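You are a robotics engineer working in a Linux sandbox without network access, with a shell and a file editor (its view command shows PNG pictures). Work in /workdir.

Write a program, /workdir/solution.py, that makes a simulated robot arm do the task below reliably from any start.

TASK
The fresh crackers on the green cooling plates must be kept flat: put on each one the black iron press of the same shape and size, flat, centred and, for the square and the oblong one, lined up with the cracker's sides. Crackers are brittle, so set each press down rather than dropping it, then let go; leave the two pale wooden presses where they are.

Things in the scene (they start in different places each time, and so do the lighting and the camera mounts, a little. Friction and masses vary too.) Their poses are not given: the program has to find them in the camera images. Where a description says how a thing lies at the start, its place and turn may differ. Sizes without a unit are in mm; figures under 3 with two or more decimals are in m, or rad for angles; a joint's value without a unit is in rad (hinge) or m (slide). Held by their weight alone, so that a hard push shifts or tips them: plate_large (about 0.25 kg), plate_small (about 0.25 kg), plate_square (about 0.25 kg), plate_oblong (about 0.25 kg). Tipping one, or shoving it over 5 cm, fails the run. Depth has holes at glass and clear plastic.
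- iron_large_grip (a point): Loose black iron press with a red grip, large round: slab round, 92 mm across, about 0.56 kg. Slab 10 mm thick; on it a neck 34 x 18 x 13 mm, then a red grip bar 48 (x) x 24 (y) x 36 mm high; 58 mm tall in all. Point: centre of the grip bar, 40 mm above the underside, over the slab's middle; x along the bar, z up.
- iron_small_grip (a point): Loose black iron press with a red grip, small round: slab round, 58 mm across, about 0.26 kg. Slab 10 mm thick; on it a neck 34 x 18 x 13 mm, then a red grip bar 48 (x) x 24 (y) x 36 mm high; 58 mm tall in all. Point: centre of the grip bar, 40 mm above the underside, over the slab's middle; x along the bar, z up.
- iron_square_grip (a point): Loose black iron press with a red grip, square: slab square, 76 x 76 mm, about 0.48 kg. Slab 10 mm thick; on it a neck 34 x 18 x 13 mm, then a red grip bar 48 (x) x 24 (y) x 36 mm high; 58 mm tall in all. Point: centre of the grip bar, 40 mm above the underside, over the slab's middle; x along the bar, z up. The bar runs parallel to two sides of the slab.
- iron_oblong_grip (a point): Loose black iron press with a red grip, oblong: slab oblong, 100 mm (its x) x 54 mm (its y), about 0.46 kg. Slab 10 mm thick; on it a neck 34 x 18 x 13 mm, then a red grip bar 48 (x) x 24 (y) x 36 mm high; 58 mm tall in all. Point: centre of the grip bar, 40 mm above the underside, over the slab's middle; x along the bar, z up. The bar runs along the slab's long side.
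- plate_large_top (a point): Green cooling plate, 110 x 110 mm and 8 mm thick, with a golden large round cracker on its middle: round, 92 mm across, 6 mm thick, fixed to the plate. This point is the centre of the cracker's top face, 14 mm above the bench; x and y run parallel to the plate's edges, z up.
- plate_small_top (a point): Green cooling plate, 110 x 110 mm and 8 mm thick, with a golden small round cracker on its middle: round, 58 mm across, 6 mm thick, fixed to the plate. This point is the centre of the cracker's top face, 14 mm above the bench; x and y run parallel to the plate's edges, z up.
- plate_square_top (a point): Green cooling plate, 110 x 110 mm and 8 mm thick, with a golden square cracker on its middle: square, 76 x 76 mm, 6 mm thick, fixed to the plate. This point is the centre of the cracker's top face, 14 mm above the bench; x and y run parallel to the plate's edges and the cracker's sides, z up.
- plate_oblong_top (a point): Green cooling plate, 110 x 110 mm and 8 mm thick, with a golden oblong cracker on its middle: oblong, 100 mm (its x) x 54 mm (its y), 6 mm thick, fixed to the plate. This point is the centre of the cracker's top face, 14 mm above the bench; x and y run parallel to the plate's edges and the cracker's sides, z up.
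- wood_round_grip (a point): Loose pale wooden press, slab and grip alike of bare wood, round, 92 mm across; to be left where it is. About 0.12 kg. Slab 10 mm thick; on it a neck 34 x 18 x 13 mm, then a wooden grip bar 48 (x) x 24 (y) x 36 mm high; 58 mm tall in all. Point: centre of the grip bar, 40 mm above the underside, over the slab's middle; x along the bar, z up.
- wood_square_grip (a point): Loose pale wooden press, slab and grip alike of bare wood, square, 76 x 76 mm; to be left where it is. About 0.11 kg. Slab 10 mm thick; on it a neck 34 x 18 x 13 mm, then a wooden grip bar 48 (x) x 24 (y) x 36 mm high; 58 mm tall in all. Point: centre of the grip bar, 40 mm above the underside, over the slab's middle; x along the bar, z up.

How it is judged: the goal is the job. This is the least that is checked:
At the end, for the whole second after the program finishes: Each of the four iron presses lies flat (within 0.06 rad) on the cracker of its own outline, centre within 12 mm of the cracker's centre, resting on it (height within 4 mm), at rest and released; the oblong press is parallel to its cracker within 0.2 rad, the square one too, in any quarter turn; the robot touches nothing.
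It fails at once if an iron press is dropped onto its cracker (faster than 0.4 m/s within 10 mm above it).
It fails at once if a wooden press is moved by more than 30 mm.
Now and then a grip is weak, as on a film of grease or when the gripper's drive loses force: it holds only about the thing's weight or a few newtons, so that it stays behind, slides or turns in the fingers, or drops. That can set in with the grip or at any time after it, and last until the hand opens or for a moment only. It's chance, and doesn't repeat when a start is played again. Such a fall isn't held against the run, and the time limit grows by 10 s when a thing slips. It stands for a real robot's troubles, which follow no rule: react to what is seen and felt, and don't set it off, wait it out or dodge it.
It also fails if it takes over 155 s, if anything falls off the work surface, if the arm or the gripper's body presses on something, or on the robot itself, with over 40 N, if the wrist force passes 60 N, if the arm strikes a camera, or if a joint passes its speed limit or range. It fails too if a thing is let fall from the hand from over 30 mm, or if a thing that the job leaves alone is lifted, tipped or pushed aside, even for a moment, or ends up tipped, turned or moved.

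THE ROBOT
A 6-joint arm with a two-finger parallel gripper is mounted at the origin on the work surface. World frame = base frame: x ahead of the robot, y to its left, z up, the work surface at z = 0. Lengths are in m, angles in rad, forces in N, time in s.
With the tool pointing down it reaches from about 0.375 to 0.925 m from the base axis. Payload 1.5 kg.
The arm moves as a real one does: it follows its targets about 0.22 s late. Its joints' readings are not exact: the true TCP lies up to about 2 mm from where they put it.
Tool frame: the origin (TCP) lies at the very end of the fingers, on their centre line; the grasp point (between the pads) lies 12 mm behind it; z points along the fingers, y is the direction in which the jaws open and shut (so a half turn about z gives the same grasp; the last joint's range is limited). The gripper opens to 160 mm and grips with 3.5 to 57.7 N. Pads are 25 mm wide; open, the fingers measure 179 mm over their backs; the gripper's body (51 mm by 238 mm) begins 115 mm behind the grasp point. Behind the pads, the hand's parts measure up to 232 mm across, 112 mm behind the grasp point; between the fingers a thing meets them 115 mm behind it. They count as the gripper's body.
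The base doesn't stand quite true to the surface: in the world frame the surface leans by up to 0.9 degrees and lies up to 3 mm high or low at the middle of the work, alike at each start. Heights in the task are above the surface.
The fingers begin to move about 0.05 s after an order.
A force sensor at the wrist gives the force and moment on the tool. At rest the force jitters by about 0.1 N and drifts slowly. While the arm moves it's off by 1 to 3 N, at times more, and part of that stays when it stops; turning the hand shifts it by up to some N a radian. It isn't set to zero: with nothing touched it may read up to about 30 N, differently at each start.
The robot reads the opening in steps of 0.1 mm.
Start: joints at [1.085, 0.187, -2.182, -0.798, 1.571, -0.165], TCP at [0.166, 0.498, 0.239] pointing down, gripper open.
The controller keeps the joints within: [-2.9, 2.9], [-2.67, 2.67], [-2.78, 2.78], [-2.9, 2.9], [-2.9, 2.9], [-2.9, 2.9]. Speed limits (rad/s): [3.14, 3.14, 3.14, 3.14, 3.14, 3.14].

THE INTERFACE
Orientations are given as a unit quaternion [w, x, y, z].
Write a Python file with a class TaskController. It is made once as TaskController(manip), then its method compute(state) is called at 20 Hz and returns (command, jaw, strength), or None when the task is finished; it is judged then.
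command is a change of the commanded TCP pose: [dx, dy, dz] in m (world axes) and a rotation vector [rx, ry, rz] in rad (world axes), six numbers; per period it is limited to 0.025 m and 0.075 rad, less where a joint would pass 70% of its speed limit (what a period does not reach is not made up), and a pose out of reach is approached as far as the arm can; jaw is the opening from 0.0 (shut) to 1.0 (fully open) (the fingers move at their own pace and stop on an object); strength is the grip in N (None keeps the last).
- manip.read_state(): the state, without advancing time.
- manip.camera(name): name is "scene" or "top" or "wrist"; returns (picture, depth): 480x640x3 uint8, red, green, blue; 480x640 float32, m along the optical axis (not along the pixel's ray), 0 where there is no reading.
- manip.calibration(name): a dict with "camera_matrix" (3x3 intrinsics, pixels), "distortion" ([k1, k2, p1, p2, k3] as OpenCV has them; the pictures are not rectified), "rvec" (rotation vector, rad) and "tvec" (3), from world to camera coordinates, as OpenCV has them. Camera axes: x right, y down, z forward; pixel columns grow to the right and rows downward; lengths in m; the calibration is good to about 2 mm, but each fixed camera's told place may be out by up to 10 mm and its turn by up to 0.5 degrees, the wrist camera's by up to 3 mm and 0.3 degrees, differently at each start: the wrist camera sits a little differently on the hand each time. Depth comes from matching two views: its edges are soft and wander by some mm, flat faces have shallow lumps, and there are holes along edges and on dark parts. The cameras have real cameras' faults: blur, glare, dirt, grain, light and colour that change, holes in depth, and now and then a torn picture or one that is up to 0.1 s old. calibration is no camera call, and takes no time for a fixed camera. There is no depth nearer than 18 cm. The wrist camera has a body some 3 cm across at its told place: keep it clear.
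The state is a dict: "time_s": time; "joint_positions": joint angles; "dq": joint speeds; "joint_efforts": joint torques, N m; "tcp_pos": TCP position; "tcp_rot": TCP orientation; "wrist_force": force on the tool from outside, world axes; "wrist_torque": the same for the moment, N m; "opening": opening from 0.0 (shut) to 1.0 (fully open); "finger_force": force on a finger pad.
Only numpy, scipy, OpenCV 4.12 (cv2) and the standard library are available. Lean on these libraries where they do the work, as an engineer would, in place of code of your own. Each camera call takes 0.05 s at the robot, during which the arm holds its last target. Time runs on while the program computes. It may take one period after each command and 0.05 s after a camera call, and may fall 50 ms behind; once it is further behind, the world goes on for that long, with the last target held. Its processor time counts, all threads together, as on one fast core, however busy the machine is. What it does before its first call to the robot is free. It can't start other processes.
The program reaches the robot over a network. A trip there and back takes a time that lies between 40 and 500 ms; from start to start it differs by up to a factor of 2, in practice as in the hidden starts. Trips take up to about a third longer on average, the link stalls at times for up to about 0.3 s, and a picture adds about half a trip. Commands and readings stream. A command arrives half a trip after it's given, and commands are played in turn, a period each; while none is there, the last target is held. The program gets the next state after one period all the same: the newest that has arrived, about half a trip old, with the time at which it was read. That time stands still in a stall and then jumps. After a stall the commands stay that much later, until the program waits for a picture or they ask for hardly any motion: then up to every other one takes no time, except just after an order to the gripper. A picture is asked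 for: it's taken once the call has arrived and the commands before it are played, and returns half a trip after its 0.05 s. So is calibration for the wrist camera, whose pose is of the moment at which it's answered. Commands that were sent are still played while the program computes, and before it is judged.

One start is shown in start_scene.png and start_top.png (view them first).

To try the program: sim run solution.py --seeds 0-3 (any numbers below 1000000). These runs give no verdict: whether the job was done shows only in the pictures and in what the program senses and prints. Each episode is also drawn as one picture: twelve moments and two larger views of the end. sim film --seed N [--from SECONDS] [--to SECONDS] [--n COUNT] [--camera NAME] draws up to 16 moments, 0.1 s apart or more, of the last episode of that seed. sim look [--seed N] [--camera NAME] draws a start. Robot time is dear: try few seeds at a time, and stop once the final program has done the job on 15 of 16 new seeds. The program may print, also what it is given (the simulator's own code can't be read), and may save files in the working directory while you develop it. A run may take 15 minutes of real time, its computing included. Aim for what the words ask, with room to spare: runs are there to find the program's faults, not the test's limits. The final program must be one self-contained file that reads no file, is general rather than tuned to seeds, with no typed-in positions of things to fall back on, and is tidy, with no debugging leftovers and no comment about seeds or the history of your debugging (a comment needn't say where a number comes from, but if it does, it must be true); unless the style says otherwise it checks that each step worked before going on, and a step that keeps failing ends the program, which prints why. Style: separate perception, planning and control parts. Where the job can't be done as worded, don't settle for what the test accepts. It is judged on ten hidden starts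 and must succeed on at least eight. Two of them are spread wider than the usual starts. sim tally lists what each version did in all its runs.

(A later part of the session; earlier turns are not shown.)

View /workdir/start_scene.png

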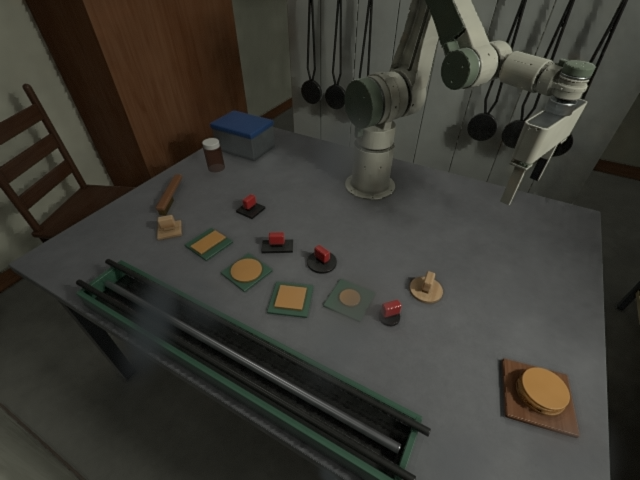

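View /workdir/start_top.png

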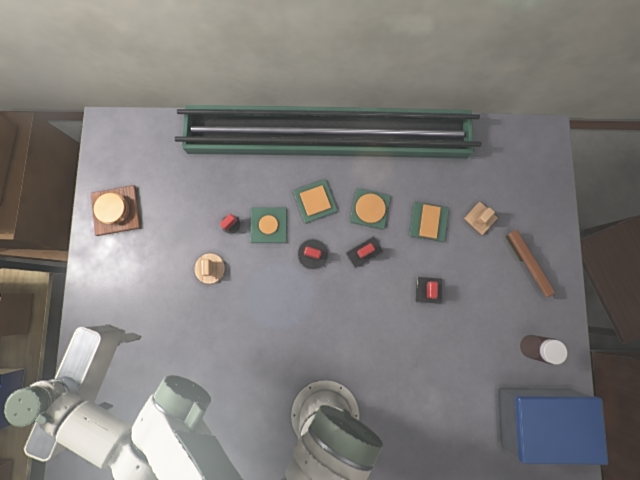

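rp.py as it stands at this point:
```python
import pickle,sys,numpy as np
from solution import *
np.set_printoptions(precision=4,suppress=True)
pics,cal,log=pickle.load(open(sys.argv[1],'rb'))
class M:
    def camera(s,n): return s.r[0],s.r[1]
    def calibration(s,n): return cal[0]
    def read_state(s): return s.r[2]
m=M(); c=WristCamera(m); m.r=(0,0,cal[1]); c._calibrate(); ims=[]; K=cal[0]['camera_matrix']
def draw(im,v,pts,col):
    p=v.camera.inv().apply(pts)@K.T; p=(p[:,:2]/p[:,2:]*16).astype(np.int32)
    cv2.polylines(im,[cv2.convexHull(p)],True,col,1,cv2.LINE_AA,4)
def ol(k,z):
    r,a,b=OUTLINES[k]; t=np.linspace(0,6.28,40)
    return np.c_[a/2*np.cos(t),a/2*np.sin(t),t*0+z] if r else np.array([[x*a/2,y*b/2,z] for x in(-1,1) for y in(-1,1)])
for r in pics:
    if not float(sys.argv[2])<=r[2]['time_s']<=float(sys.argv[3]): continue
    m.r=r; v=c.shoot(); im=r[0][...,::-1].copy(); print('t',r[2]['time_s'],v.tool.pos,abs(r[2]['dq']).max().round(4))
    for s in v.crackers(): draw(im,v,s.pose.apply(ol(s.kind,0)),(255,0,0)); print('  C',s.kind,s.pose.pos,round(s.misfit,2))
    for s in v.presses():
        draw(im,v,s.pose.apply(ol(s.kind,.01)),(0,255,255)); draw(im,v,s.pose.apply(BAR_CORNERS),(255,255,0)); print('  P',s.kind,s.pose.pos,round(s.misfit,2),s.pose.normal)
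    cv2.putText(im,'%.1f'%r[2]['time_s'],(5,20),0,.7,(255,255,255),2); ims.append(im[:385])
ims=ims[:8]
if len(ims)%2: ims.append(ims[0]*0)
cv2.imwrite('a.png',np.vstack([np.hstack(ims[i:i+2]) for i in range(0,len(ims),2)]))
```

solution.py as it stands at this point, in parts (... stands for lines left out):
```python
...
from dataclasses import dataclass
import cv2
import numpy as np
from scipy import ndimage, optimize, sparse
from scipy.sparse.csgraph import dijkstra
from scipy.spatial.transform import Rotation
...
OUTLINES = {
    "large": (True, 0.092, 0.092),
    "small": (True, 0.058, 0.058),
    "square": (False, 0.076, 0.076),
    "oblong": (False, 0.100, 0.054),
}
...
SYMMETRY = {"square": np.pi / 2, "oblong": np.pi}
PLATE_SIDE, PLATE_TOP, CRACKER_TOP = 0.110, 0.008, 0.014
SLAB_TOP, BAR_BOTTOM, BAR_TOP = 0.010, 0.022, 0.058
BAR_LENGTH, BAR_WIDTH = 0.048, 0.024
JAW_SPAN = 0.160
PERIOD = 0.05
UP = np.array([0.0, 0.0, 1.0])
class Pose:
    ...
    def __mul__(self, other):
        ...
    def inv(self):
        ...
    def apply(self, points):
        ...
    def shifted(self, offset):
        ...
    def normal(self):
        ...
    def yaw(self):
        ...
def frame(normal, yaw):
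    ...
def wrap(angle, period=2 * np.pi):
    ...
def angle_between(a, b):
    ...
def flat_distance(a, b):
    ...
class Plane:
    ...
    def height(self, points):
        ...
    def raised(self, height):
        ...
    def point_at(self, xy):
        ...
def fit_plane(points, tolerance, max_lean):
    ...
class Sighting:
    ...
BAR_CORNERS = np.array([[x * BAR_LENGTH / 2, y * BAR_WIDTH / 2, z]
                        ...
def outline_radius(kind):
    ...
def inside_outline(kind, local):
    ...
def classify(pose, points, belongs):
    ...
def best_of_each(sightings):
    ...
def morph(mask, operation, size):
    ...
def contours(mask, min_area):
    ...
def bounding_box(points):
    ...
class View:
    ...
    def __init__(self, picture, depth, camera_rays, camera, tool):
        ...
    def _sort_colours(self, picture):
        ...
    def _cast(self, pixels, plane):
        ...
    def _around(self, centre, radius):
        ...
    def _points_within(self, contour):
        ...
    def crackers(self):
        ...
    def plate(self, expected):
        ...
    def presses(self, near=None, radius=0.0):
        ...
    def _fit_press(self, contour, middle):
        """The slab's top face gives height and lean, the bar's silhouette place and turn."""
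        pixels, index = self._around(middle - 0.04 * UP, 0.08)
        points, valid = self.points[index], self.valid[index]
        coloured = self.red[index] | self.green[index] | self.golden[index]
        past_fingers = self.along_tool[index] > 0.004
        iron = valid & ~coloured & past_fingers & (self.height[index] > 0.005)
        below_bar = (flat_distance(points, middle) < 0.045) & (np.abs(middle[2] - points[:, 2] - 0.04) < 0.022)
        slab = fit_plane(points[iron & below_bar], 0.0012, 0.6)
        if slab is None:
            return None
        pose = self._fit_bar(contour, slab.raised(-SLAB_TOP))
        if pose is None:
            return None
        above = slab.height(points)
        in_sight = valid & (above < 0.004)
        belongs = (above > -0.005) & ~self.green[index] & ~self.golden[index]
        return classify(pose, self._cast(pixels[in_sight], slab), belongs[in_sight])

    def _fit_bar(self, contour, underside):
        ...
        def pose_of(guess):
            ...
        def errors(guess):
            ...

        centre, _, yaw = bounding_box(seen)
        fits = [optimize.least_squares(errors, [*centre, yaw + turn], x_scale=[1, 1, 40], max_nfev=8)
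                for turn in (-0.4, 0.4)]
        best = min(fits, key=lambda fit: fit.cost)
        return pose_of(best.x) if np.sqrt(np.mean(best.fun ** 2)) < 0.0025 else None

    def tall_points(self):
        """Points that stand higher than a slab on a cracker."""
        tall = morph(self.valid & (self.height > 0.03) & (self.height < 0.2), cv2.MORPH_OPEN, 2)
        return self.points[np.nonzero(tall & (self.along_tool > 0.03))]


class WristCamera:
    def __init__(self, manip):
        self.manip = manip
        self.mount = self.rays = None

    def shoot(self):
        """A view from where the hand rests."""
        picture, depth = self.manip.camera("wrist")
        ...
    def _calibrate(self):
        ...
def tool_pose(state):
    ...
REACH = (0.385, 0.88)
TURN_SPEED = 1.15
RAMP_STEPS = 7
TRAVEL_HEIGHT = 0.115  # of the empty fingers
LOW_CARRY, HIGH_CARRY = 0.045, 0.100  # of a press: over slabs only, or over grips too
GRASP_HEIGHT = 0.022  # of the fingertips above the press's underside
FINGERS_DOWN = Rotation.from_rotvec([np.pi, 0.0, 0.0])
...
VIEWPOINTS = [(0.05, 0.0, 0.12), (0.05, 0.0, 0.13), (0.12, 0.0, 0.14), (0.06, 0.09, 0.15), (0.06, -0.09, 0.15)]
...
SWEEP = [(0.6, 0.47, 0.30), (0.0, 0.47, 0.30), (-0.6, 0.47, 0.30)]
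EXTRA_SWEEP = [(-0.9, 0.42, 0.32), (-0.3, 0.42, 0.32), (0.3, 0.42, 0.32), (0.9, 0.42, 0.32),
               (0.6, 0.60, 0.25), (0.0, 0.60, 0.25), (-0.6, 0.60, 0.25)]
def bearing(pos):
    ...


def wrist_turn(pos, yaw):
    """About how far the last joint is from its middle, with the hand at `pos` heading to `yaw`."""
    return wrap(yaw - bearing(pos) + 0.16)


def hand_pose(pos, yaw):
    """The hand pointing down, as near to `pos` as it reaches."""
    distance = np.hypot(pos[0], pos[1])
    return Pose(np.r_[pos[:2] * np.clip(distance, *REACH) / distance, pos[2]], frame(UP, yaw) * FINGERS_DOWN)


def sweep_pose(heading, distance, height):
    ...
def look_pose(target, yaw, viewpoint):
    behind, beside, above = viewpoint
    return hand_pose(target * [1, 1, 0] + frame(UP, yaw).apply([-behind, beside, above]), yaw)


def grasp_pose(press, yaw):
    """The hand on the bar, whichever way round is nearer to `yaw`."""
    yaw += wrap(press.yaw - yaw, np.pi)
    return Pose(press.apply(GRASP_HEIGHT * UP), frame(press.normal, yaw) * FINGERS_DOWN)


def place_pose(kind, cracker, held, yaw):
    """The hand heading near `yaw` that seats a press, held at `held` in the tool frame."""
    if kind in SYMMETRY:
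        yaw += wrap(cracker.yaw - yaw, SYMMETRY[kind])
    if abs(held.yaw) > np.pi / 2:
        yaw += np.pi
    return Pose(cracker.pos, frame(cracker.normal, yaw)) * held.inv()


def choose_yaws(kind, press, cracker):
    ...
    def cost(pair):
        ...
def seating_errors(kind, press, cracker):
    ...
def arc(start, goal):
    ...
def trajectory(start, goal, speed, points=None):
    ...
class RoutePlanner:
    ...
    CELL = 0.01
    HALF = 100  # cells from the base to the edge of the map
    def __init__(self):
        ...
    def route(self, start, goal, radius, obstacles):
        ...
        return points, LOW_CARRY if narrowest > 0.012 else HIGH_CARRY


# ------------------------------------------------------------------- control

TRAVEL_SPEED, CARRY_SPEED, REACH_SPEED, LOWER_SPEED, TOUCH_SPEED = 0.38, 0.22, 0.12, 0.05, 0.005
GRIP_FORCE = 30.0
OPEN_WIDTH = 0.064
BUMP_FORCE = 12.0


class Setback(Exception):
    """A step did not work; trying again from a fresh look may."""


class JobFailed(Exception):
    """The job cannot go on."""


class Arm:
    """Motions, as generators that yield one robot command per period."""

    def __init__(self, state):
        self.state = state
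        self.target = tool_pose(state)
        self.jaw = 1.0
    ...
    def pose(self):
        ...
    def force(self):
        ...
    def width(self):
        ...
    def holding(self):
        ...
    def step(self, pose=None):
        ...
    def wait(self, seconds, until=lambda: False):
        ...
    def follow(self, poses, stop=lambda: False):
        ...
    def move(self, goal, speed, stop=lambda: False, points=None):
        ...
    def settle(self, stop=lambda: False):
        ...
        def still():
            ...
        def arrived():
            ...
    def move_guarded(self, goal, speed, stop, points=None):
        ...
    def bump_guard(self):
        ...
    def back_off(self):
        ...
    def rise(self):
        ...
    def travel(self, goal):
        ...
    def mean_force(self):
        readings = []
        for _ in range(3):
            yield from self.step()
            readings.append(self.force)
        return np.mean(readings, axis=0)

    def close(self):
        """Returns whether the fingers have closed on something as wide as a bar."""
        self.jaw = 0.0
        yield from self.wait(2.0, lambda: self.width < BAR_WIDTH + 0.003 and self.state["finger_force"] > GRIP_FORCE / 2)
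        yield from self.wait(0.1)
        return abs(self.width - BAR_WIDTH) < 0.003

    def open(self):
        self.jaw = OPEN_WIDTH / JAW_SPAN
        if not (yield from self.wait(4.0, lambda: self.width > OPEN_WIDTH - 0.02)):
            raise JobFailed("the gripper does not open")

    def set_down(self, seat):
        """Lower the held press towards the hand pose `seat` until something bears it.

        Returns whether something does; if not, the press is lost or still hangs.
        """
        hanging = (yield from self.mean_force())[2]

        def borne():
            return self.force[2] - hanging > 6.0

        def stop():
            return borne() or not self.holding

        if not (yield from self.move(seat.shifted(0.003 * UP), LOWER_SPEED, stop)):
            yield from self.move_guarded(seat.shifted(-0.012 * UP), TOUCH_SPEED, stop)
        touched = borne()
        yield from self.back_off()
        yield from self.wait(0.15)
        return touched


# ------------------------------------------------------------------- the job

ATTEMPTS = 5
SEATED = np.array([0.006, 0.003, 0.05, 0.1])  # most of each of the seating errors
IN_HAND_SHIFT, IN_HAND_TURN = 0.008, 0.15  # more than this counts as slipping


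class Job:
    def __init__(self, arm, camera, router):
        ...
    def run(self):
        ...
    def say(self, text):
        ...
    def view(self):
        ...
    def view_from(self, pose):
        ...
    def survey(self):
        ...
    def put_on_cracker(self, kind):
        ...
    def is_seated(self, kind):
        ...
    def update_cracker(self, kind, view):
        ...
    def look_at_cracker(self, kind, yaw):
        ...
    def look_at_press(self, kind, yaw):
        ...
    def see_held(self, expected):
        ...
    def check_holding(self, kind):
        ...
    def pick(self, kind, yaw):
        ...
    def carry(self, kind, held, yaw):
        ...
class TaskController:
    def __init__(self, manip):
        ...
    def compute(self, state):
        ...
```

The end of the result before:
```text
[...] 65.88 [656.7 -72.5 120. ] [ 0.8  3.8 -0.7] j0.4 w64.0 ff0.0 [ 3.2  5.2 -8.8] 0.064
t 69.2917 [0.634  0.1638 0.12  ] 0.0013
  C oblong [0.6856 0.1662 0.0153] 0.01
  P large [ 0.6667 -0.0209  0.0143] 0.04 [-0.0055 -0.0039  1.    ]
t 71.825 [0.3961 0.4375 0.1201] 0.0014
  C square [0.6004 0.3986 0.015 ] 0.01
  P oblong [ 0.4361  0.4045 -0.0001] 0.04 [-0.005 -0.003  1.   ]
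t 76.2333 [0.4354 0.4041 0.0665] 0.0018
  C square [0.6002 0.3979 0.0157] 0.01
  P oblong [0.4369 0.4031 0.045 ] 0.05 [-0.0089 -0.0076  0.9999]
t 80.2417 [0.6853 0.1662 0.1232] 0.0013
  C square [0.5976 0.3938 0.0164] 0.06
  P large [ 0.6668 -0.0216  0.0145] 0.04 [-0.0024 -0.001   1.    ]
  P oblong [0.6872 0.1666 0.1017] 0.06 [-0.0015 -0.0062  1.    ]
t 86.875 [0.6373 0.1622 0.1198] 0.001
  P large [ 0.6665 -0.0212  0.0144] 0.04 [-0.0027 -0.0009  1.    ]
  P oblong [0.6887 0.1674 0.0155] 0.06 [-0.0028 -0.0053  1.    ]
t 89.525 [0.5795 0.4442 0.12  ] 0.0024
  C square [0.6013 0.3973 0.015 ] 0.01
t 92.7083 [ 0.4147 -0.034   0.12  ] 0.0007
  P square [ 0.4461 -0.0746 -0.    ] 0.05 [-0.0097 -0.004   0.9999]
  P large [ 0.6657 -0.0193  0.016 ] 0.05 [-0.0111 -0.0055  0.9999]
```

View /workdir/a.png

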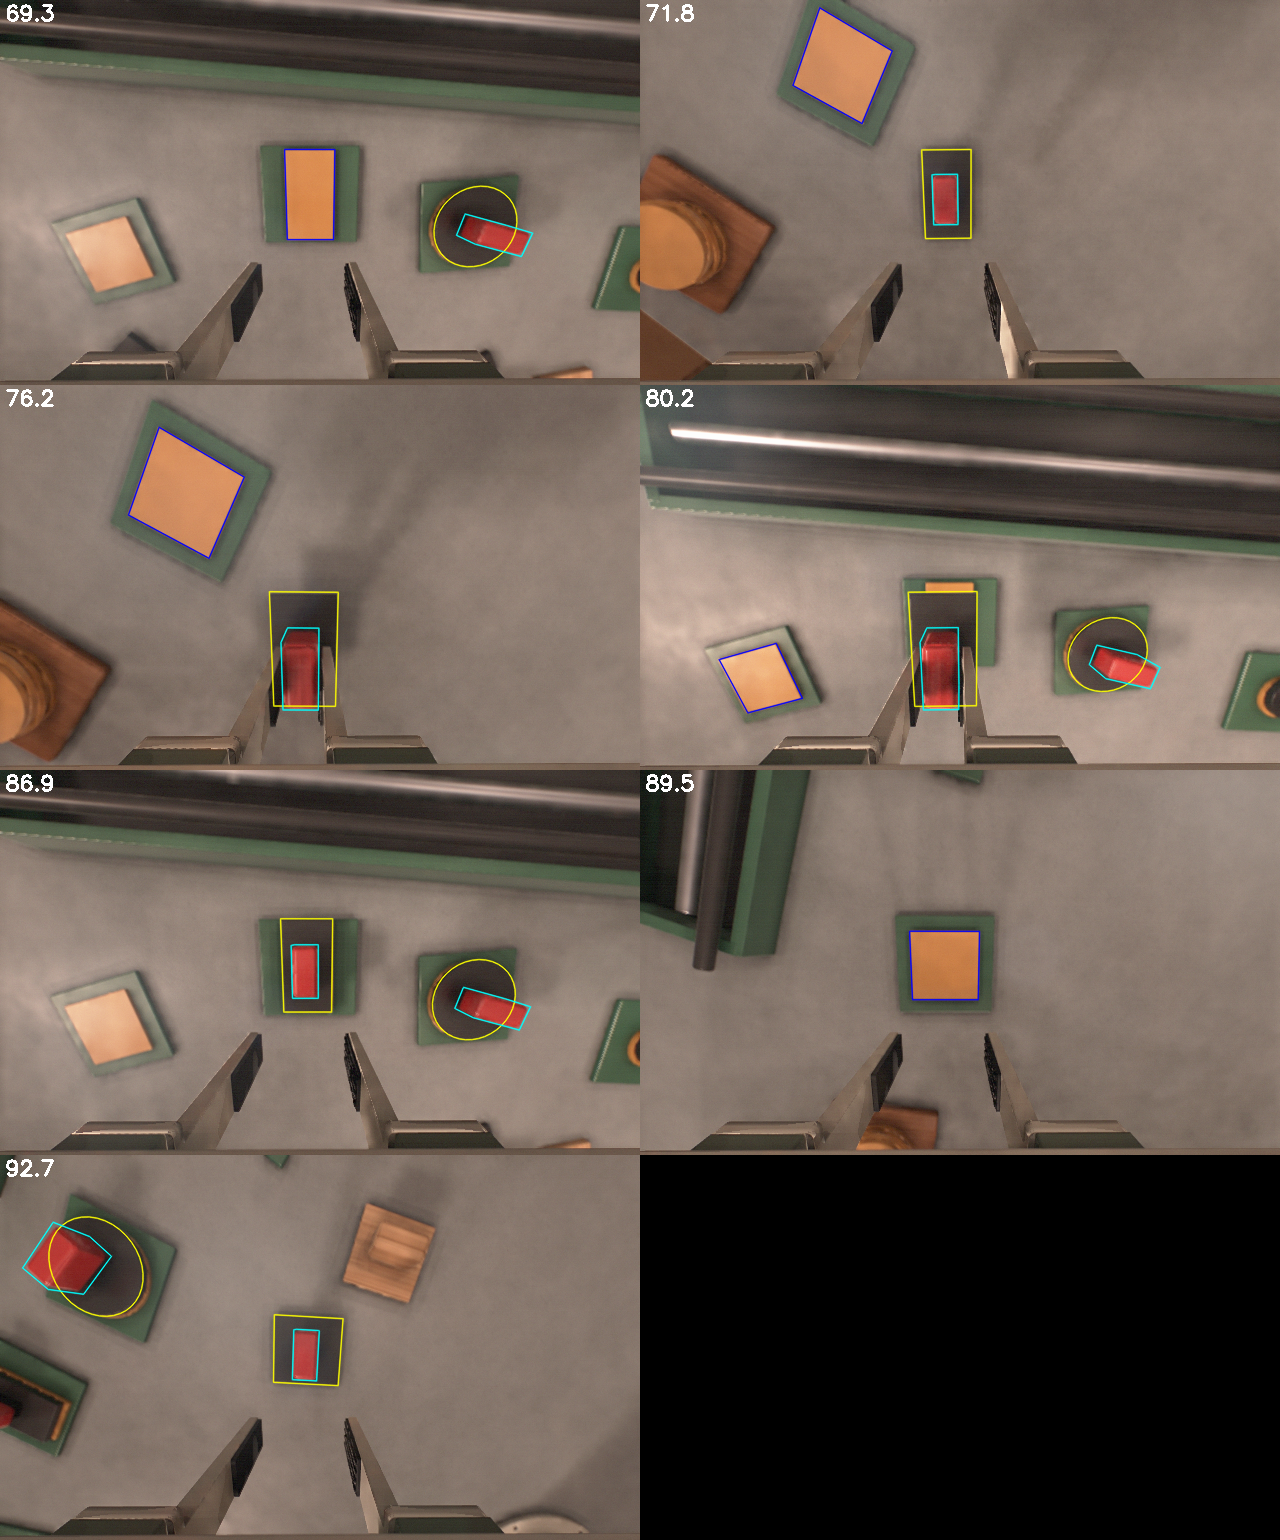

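```bash
cd /workdir; cat > cl.py <<'E'
import sys
exec(open('rp.py').read().split('for r in pics')[0])
im=np.full((1000,1000,3),255,np.uint8)
for r,col in zip(pics[:3],[(255,0,0),(0,160,0),(0,0,255)]):
    m.r=r; v=c.shoot(); t=v.tall_points()
    for p in t: cv2.circle(im,(int(500-p[1]*700),int(900-p[0]*700)),1,col,-1)
    for s in v.presses(): cv2.circle(im,(int(500-s.pose.pos[1]*700),int(900-s.pose.pos[0]*700)),31,0,1)
    tall=v.valid&(v.height>.03)&(v.height<.2)&(v.along_tool>.03)
    print(sorted(cv2.connectedComponentsWithStats(tall.astype(np.uint8))[2][:,4].tolist())[-60:])
cv2.imwrite('b.png',im)
E
python3 cl.py data/r95772.pkl
```

View /workdir/b.png

```text
[1, 1, 1, 1, 1, 1, 2, 2, 4, 4, 4, 5, 5, 275, 433, 473, 509, 534, 547, 4322, 4824, 295251]
[1, 1, 1, 1, 1, 1, 1, 1, 1, 1, 1, 2, 2, 3, 3, 4, 4, 4, 7, 9, 21, 45, 52, 231, 368, 435, 437, 462, 494, 622, 684, 1545, 301755]
[1, 1, 1, 1, 1, 1, 1, 1, 1, 1, 1, 1, 1, 1, 1, 1, 2, 2, 2, 2, 2, 3, 3, 4, 4, 5, 6, 414, 458, 503, 520, 1894, 3248, 3357, 3840, 12207, 280708]
```

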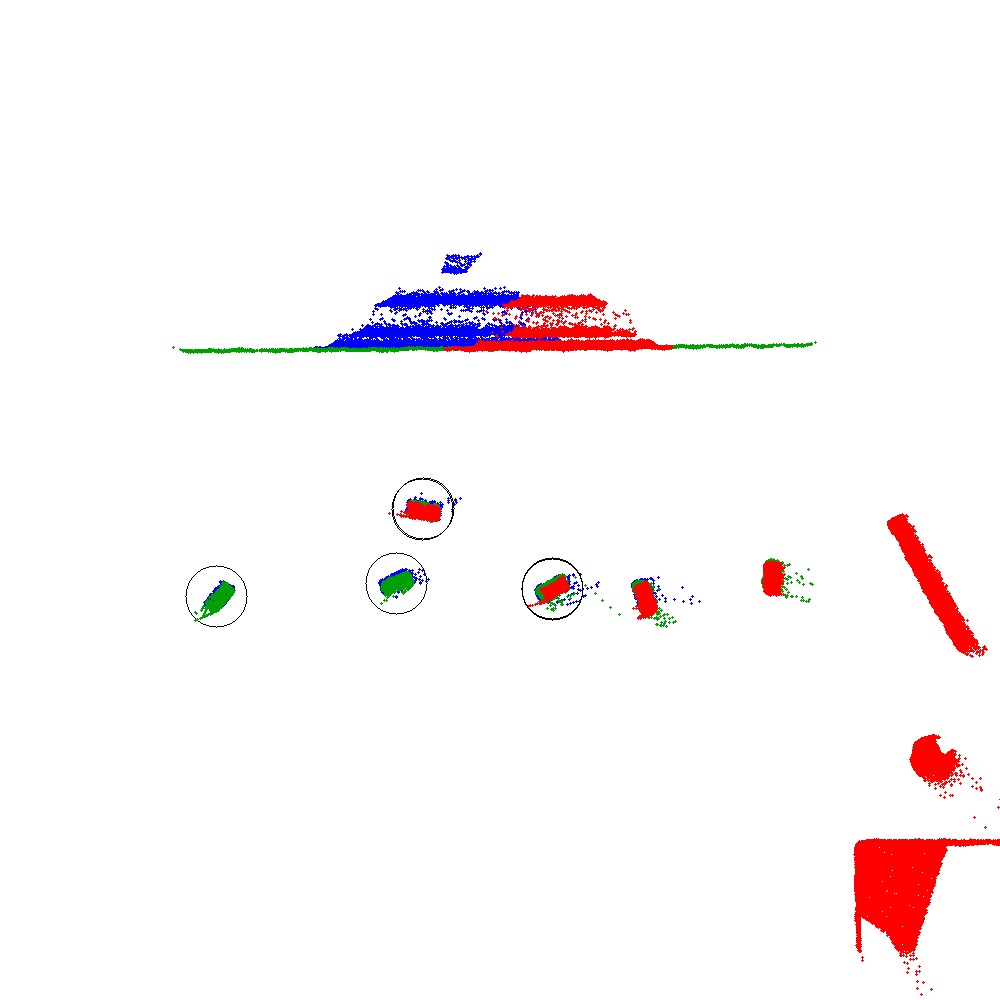

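```bash
cd /workdir; python3 - <<'E'
s=open('solution.py').read()
def rep(a,b):
    global s
    assert s.count(a)==1,a
    s=s.replace(a,b)
def between(a,b,new):
    global s
    i=s.index(a); j=s.index(b,i) if b else len(s)
    s=s[:i]+new+s[j:]
between('    def tall_points','class WristCamera','''    def tall_points(self):
        """Points higher than a slab on a cracker, without the false ones along depth edges."""
        highest = ndimage.maximum_filter(np.where(self.valid, self.height, -1), 3)
        tall = (self.valid & (self.height > 0.03) & (self.height < 0.2) & (self.along_tool > 0.03)
                & (highest - self.height < 0.005))
        return self.points[np.nonzero(morph(tall, cv2.MORPH_OPEN, 3))]


''')
rep("belongs = (above > -0.005) & ~self.green[index] & ~self.golden[index]",
    "belongs = (above > -0.005) & (self.height[index] > 0.004) & ~self.green[index] & ~self.golden[index]")
rep('''    """The hand on the bar, whichever way round is nearer to `yaw`."""
    yaw += wrap(press.yaw - yaw, np.pi)
''','''    """The hand on the bar, heading as near to `yaw` as the bar and the wrist allow."""
    yaw = within_wrist_range(press.pos, yaw + wrap(press.yaw - yaw, np.pi))
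''')
rep('''        yaw += wrap(cracker.yaw - yaw, SYMMETRY[kind])
    if abs(held.yaw) > np.pi / 2:
        yaw += np.pi
''','''        yaw += wrap(cracker.yaw - yaw, SYMMETRY[kind])
    if abs(held.yaw) > np.pi / 2:  # the press's frame heads the opposite way to the hand's
        yaw += np.pi
''')
rep('''def hand_pose(''','''def within_wrist_range(pos, yaw):
    """`yaw`, or the opposite heading if the wrist would be turned too far."""
    return yaw if abs(wrist_turn(pos, yaw)) < 2.2 else yaw + np.pi


def hand_pose(''')
rep('''    behind, beside, above = viewpoint
''','''    behind, beside, above = viewpoint
    yaw = within_wrist_range(target, yaw)
''')
rep("OPEN_WIDTH = 0.064\nBUMP_FORCE = 12.0","OPEN_WIDTH = 0.056\nBUMP_FORCE, TOUCH_FORCE = 12.0, 4.0")
rep('''class Setback(Exception):
    """A step did not work; trying again from a fresh look may."""


class JobFailed(Exception):
    """The job cannot go on."""


''','''class JobFailed(Exception):
    """The job cannot go on."""


''')
between('    def close(self)','# ------------------------------------------------------------------- the job','''    def close(self):
        """Returns whether the fingers have closed on something as wide as a bar."""
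        def on_bar():
            return abs(self.width - BAR_WIDTH) < 0.003

        self.jaw = 0.0
        yield from self.wait(2.0, lambda: on_bar() and self.state["finger_force"] > 1.0)
        yield from self.wait(0.15)
        return on_bar()

    def open(self):
        self.jaw = OPEN_WIDTH / JAW_SPAN
        if not (yield from self.wait(4.0, lambda: self.width > OPEN_WIDTH - 0.015)):
            raise JobFailed("the gripper does not open")

    def lower_to_touch(self, seat):
        """Lower the held press to the hand pose `seat`, creeping at the end, until something bears it."""
        hanging = (yield from self.mean_force())[2]

        def stop():
            return self.force[2] - hanging > TOUCH_FORCE or not self.holding

        if not (yield from self.move(seat.shifted(0.003 * UP), LOWER_SPEED, stop)):
            yield from self.move_guarded(seat.shifted(-0.007 * UP), TOUCH_SPEED, stop)
        yield from self.back_off()
        yield from self.wait(0.25)


''')
between('ATTEMPTS = 5','class TaskController','''ATTEMPTS = 6
SEATED = np.array([0.006, 0.003, 0.05, 0.1])  # upper bounds of the seating errors
IN_HAND_SHIFT, IN_HAND_LEAN = 0.010, 0.15  # a press that slips more than this is gripped afresh
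RELEASE_GAP = 0.004  # the most that a press may seem to be above its support when let go


class Setback(Exception):
    """A step did not work; trying again from a fresh look may."""


class Job:
    def __init__(self, arm, camera, router):
        self.arm, self.camera, self.router = arm, camera, router
        self.presses, self.crackers = {}, {}  # last known poses
        self.cracker_seen_at = {}  # the hand's heading at the last close look
        self.clutter = np.empty((0, 3))
        self.to_do = list(OUTLINES)

    def run(self):
        try:
            yield from self.survey()
            yield from self.arm.open()
            while self.to_do:
                kind = min(self.to_do, key=lambda k: flat_distance(self.crackers[k].pos, self.arm.target.pos))
                yield from self.keep_trying(kind)
                self.to_do.remove(kind)
            self.say("all four presses are on their crackers")
        except JobFailed as failure:
            self.say(f"stopping: {failure}")
        if not self.arm.holding:
            yield from self.arm.rise()

    def keep_trying(self, kind):
        for _ in range(ATTEMPTS):
            try:
                return (yield from self.put_on_cracker(kind))
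            except Setback as setback:
                self.say(f"{kind}: {setback}")
        raise JobFailed(f"the {kind} press is not on its cracker after {ATTEMPTS} attempts")

    def put_on_cracker(self, kind):
        pick_yaw, place_yaw = choose_yaws(kind, self.presses[kind], self.crackers[kind])
        yield from self.look_at_cracker(kind, place_yaw)
        yield from self.look_at_press(kind, pick_yaw)
        if self.is_seated(kind):
            return
        held = yield from self.pick(kind, pick_yaw)
        yield from self.carry(kind, held, place_yaw)
        held = yield from self.see_held(kind, held)
        yield from self.set_down(kind, held, self.crackers[kind])
        yield from self.look_at_press(kind, place_yaw)
        if not self.is_seated(kind):
            raise Setback("the press is not seated on its cracker")

    def say(self, text):
        print(f"[{self.arm.state['time_s']:5.1f} s] {text}")

    # Looking

    def view(self):
        for _ in range(4):
            view = self.camera.shoot()
            if view.bench is not None:
                return view
        raise JobFailed("the wrist camera does not show the bench")

    def view_from(self, pose):
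        yield from self.arm.travel(pose)
        view = self.view()
        self.arm.target = view.tool  # commands are relative: at rest, drop any error summed up
        return view

    def survey(self):
        """Look over the bench until every cracker and every press is found."""
        crackers, presses, tall = [], [], []
        for count, station in enumerate(SWEEP + EXTRA_SWEEP, 1):
            view = yield from self.view_from(sweep_pose(*station))
            crackers += view.crackers()
            presses += view.presses()
            tall.append(view.tall_points())
            self.crackers, self.presses = best_of_each(crackers), best_of_each(presses)
            if count >= len(SWEEP) and len(self.crackers) == len(self.presses) == len(OUTLINES):
                break
        else:
            raise JobFailed(f"found only crackers {sorted(self.crackers)} and presses {sorted(self.presses)}")
        self.clutter = np.vstack(tall)
        for press in self.presses.values():
            self.clutter = self.clutter[flat_distance(self.clutter, press.pos) > 0.05]

    def covers_cracker(self, kind):
        return flat_distance(self.presses[kind].pos, self.crackers[kind].pos) < 2 * outline_radius(kind)

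    def is_seated(self, kind):
        errors = seating_errors(kind, self.presses[kind], self.crackers[kind])
        if errors[0] < PLATE_SIDE / 2:
            self.say(f"{kind}: {1000 * errors[0]:.1f} mm off centre, {1000 * errors[1]:.1f} mm off in height, "
                     f"leaning {errors[2]:.3f} rad, turned {errors[3]:.3f} rad")
        return np.all(errors < SEATED)

    def update_cracker(self, kind, view):
        """Returns whether the view shows where the cracker is."""
        expected = self.crackers[kind]
        bare = [sighting.pose for sighting in view.crackers()
                if sighting.kind == kind and flat_distance(sighting.pose.pos, expected.pos) < PLATE_SIDE / 2]
        pose = bare[0] if bare else view.plate(expected)
        self.crackers[kind] = pose or expected
        return pose is not None

    def look_at_cracker(self, kind, yaw):
        """Look with the heading used for placing, so that the camera mount's error cancels out."""
        if kind in self.cracker_seen_at and abs(wrap(self.cracker_seen_at[kind] - yaw)) < 0.5:
            return
        for viewpoint in VIEWPOINTS:
            view = yield from self.view_from(look_pose(self.crackers[kind].pos, yaw, viewpoint))
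            if self.update_cracker(kind, view) or self.covers_cracker(kind):
                self.cracker_seen_at[kind] = yaw
                return
        raise Setback("the cracker cannot be seen")

    def update_press(self, kind, view, radius):
        """Returns whether the view shows the press within `radius` of where it was."""
        others = [pose.pos for other, pose in self.presses.items() if other != kind]
        found = [sighting for sighting in view.presses(self.presses[kind].pos, radius)
                 if sighting.kind == kind and all(flat_distance(sighting.pose.pos, pos) > 0.02 for pos in others)]
        if not found:
            return False
        press = min(found, key=lambda sighting: sighting.misfit).pose
        if abs(view.bench.height(press.pos)) < 0.0015:  # flat on the bench, whose lean is known better
            press = Pose(view.bench.point_at(press.apply(BAR_TOP * UP)), frame(view.bench.normal, press.yaw))
        self.presses[kind] = press
        return True

    def look_at_press(self, kind, yaw):
        """Measure the press from close by, and its cracker too if that lies under it."""
        for viewpoint in VIEWPOINTS:
            expected = self.presses[kind].pos
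            view = yield from self.view_from(look_pose(expected, yaw, viewpoint))
            if self.update_press(kind, view, 0.25) and flat_distance(self.presses[kind].pos, expected) < 0.05:
                if flat_distance(self.presses[kind].pos, self.crackers[kind].pos) < PLATE_SIDE / 2:
                    self.update_cracker(kind, view)
                return
        for station in SWEEP:
            view = yield from self.view_from(sweep_pose(*station))
            if self.update_press(kind, view, np.inf):
                raise Setback("the press was only seen from afar")
        raise JobFailed(f"the {kind} press is nowhere to be seen standing upright")

    def see_held(self, kind, expected):
        """The held press's pose in the tool frame; `expected` if no picture shows it clearly."""
        for _ in range(2):
            view = self.view()
            yield from self.arm.step()
            yield from self.check_holding(kind)
            for sighting in view.presses(view.tool.pos, 0.04):
                if sighting.kind == kind:
                    return view.tool.inv() * sighting.pose
        self.say(f"{kind}: not seen clearly in the hand, going by feel")
        return expected

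    # Handling

    def check_holding(self, kind):
        """After a fall, note where to look and have whatever it may have struck measured again."""
        if self.arm.holding:
            return
        where = self.arm.pose
        self.presses[kind] = Pose(where.pos * [1, 1, 0], frame(UP, where.yaw))
        for other, cracker in self.crackers.items():
            if flat_distance(cracker.pos, where.pos) < 0.75 * PLATE_SIDE + outline_radius(kind):
                self.cracker_seen_at.pop(other, None)
                if other not in self.to_do:
                    self.to_do.append(other)
        yield from self.arm.rise()
        yield from self.arm.open()
        raise Setback("the press slipped out of the fingers")

    def pick(self, kind, yaw):
        """Grip and lift the press; returns its pose in the tool frame."""
        arm, press = self.arm, self.presses[kind]
        grasp = grasp_pose(press, yaw)
        yield from arm.move(grasp.shifted(0.07 * press.normal), CARRY_SPEED)
        if (yield from arm.move_guarded(grasp, REACH_SPEED, arm.bump_guard())):
            yield from arm.back_off()
            raise Setback("the fingers met something on the way to the bar")
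        if not (yield from arm.close()):
            yield from arm.open()
            raise Setback("the fingers did not close on the bar")
        yield from arm.move_guarded(grasp.shifted(LOW_CARRY * UP), REACH_SPEED, lambda: not arm.holding)
        yield from self.check_holding(kind)
        gripped = grasp.inv() * press
        held = yield from self.see_held(kind, gripped)
        if held.pos[2] - gripped.pos[2] > IN_HAND_SHIFT or angle_between(held.normal, gripped.normal) > IN_HAND_LEAN:
            yield from self.set_down(kind, held, press)
            raise Setback("the press moved in the fingers and was put back")
        return held

    def carry(self, kind, held, yaw):
        """Bring the held press to rest above its cracker."""
        arm = self.arm
        seat = place_pose(kind, self.crackers[kind], held, yaw)
        bars = [pose.apply(BAR_CORNERS * [share, 1, 1])
                for other, pose in self.presses.items() if other != kind for share in (0.0, 0.5, 1.0)]
        obstacles = np.vstack([self.clutter, *bars])
        for least_height in (LOW_CARRY, HIGH_CARRY):
            ground, height = self.router.route(arm.target.pos, seat.pos, outline_radius(kind), obstacles)
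            above = seat.shifted((max(height, least_height) - CRACKER_TOP) * UP)
            climb = above.pos[2] - arm.target.pos[2]
            if climb > 0.01:
                yield from arm.move(arm.target.shifted(climb * UP), REACH_SPEED, lambda: not arm.holding)
            points = np.column_stack([ground, np.linspace(arm.target.pos[2], above.pos[2], len(ground))])
            bumped = arm.bump_guard()
            if not (yield from arm.move_guarded(above, CARRY_SPEED, lambda: bumped() or not arm.holding, points)):
                return
            yield from self.check_holding(kind)
            self.say(f"{kind}: felt a knock on the way")
            yield from arm.back_off()
        yield from self.check_holding(kind)
        raise JobFailed(f"the way to the {kind} cracker is blocked")

    def set_down(self, kind, held, support):
        """Lower the held press onto the pose `support` and let go, once it has got there."""
        arm = self.arm
        for _ in range(3):
            seat = place_pose(kind, support, held, arm.target.yaw)
            above = seat.shifted(max(arm.target.pos[2] - seat.pos[2], 0.015) * UP)
            yield from arm.move(above, REACH_SPEED)
            yield from arm.lower_to_touch(seat)
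            yield from self.check_holding(kind)
            if arm.target.pos[2] - seat.pos[2] > RELEASE_GAP:
                self.say(f"{kind}: felt a touch early")
                yield from arm.wait(0.5)
                held = yield from self.see_held(kind, held)
            press = arm.target * held
            if press.pos[2] - support.pos[2] <= RELEASE_GAP:
                self.presses[kind] = press
                return (yield from arm.open())
            yield from arm.move_guarded(arm.target.shifted(0.01 * UP), REACH_SPEED, lambda: not arm.holding)
            held = yield from self.see_held(kind, held)
        raise JobFailed(f"something keeps the {kind} press from being set down")


''')
open('solution.py','w').write(s)
h=open('hook.py').read()
h+='''
_r=RoutePlanner.route
def _route(s,*a):
    r=_r(s,*a)
    if r[1]>0.05: print("   high carry")
    return r
RoutePlanner.route=_route
'''
open('hook.py','w').write(h)
E
sed -i 's/^    print(sorted.*/    print(len(t), t[:,2].max(), t[t[:,0]>0.1][:,2].max(), t[t[:,0]>0.3][:,2].max())/' cl.py; python3 cl.py data/r95772.pkl
cat solution.py hook.py > dev.py; sim run dev.py --seeds 1-3
```

View /workdir/b.png

```text
10274 0.06826913 0.06826913 0.06826913
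4408 0.061452776 0.061452776 0.061452776
23170 0.12553784 0.11908093 0.07205036
seed 1: ran (89.24 s, 0.8 s of it while the program computed)
  peaks (forces smoothed over 0.04 s; joint_speed as a share of its limit): {'wrist_N': 12.19, 'joint_speed': 0.39}
  printed:
    [ 25.6 s] oblong: 6.5 mm off centre, 0.2 mm off in height, leaning 0.002 rad, turned 0.026 rad
    [ 25.6 s] oblong: the press is not seated on its cracker
    [ 27.0 s] oblong: 6.6 mm off centre, 0.1 mm off in height, leaning 0.007 rad, turned 0.021 rad
    [ 39.2 s] oblong: 7.5 mm off centre, 0.1 mm off in height, leaning 0.009 rad, turned 0.038 rad
    [ 39.2 s] oblong: the press is not seated on its cracker
    [ 40.8 s] oblong: 7.7 mm off centre, 0.2 mm off in height, leaning 0.009 rad, turned 0.042 rad
    [ 52.8 s] oblong: 7.9 mm off centre, 0.2 mm off in height, leaning 0.002 rad, turned 0.068 rad
    [ 52.8 s] oblong: the press is not seated on its cracker
    [ 54.4 s] oblong: 7.7 mm off centre, 0.1 mm off in height, leaning 0.003 rad, turned 0.062 rad
    [ 61.6 s] oblong: not seen clearly in the hand, going by feel
    [ 66.8 s] oblong: 6.4 mm off centre, 0.1 mm off in height, leaning 0.003 rad, turned 0.023 rad
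    [ 66.8 s] oblong: the press is not seated on its cracker
    [ 68.1 s] oblong: 6.6 mm off centre, 0.1 mm off in height, leaning 0.003 rad, turned 0.023 rad
    [ 73.6 s] oblong: not seen clearly in the hand, going by feel
    [ 80.9 s] oblong: 7.5 mm off centre, 0.1 mm off in height, leaning 0.004 rad, turned 0.005 rad
    [ 80.9 s] oblong: the press is not seated on its cracker
    [ 82.2 s] oblong: 7.2 mm off centre, 0.2 mm off in height, leaning 0.007 rad, turned 0.021 rad
    [ 87.6 s] oblong: the press slipped out of the fingers
    [ 87.6 s] stopping: the oblong press is not on its cracker after 6 attempts
    data/r24007.pkl
seed 2: ran (87.21 s, 0.57 s of it while the program computed)
  peaks (forces smoothed over 0.04 s; joint_speed as a share of its limit): {'wrist_N': 9.31, 'joint_speed': 0.44}
  printed:
    [ 16.7 s] square: the press slipped out of the fingers
    [ 31.6 s] square: 1.4 mm off centre, 0.2 mm off in height, leaning 0.005 rad, turned 0.002 rad
    [ 48.8 s] oblong: 1.2 mm off centre, 0.0 mm off in height, leaning 0.003 rad, turned 0.029 rad
    [ 64.4 s] large: 1.6 mm off centre, 0.1 mm off in height, leaning 0.002 rad, turned 0.000 rad
    [ 85.4 s] small: 2.6 mm off centre, 0.1 mm off in height, leaning 0.001 rad, turned 0.000 rad
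    [ 85.4 s] all four presses are on their crackers
    data/r32912.pkl
seed 3: ran (87.94 s, 0.8 s of it while the program computed)
  peaks (forces smoothed over 0.04 s; joint_speed as a share of its limit): {'wrist_N': 11.7, 'joint_speed': 0.52}
  printed:
    [ 23.3 s] square: 0.7 mm off centre, 0.0 mm off in height, leaning 0.004 rad, turned 0.012 rad
    [ 42.5 s] large: 2.6 mm off centre, 0.1 mm off in height, leaning 0.002 rad, turned 0.000 rad
    [ 53.5 s] small: the press slipped out of the fingers
    [ 66.9 s] small: 0.5 mm off centre, 0.1 mm off in height, leaning 0.002 rad, turned 0.000 rad
    [ 86.0 s] oblong: 1.6 mm off centre, 0.1 mm off in height, leaning 0.004 rad, turned 0.035 rad
    [ 86.0 s] all four presses are on their crackers
    data/r78539.pkl
seed 1 drawn, picture: /workdir/pics/film_5_1.png
seed 2 drawn, picture: /workdir/pics/film_5_2.png
seed 3 drawn, picture: /workdir/pics/film_5_3.png
3 run
```

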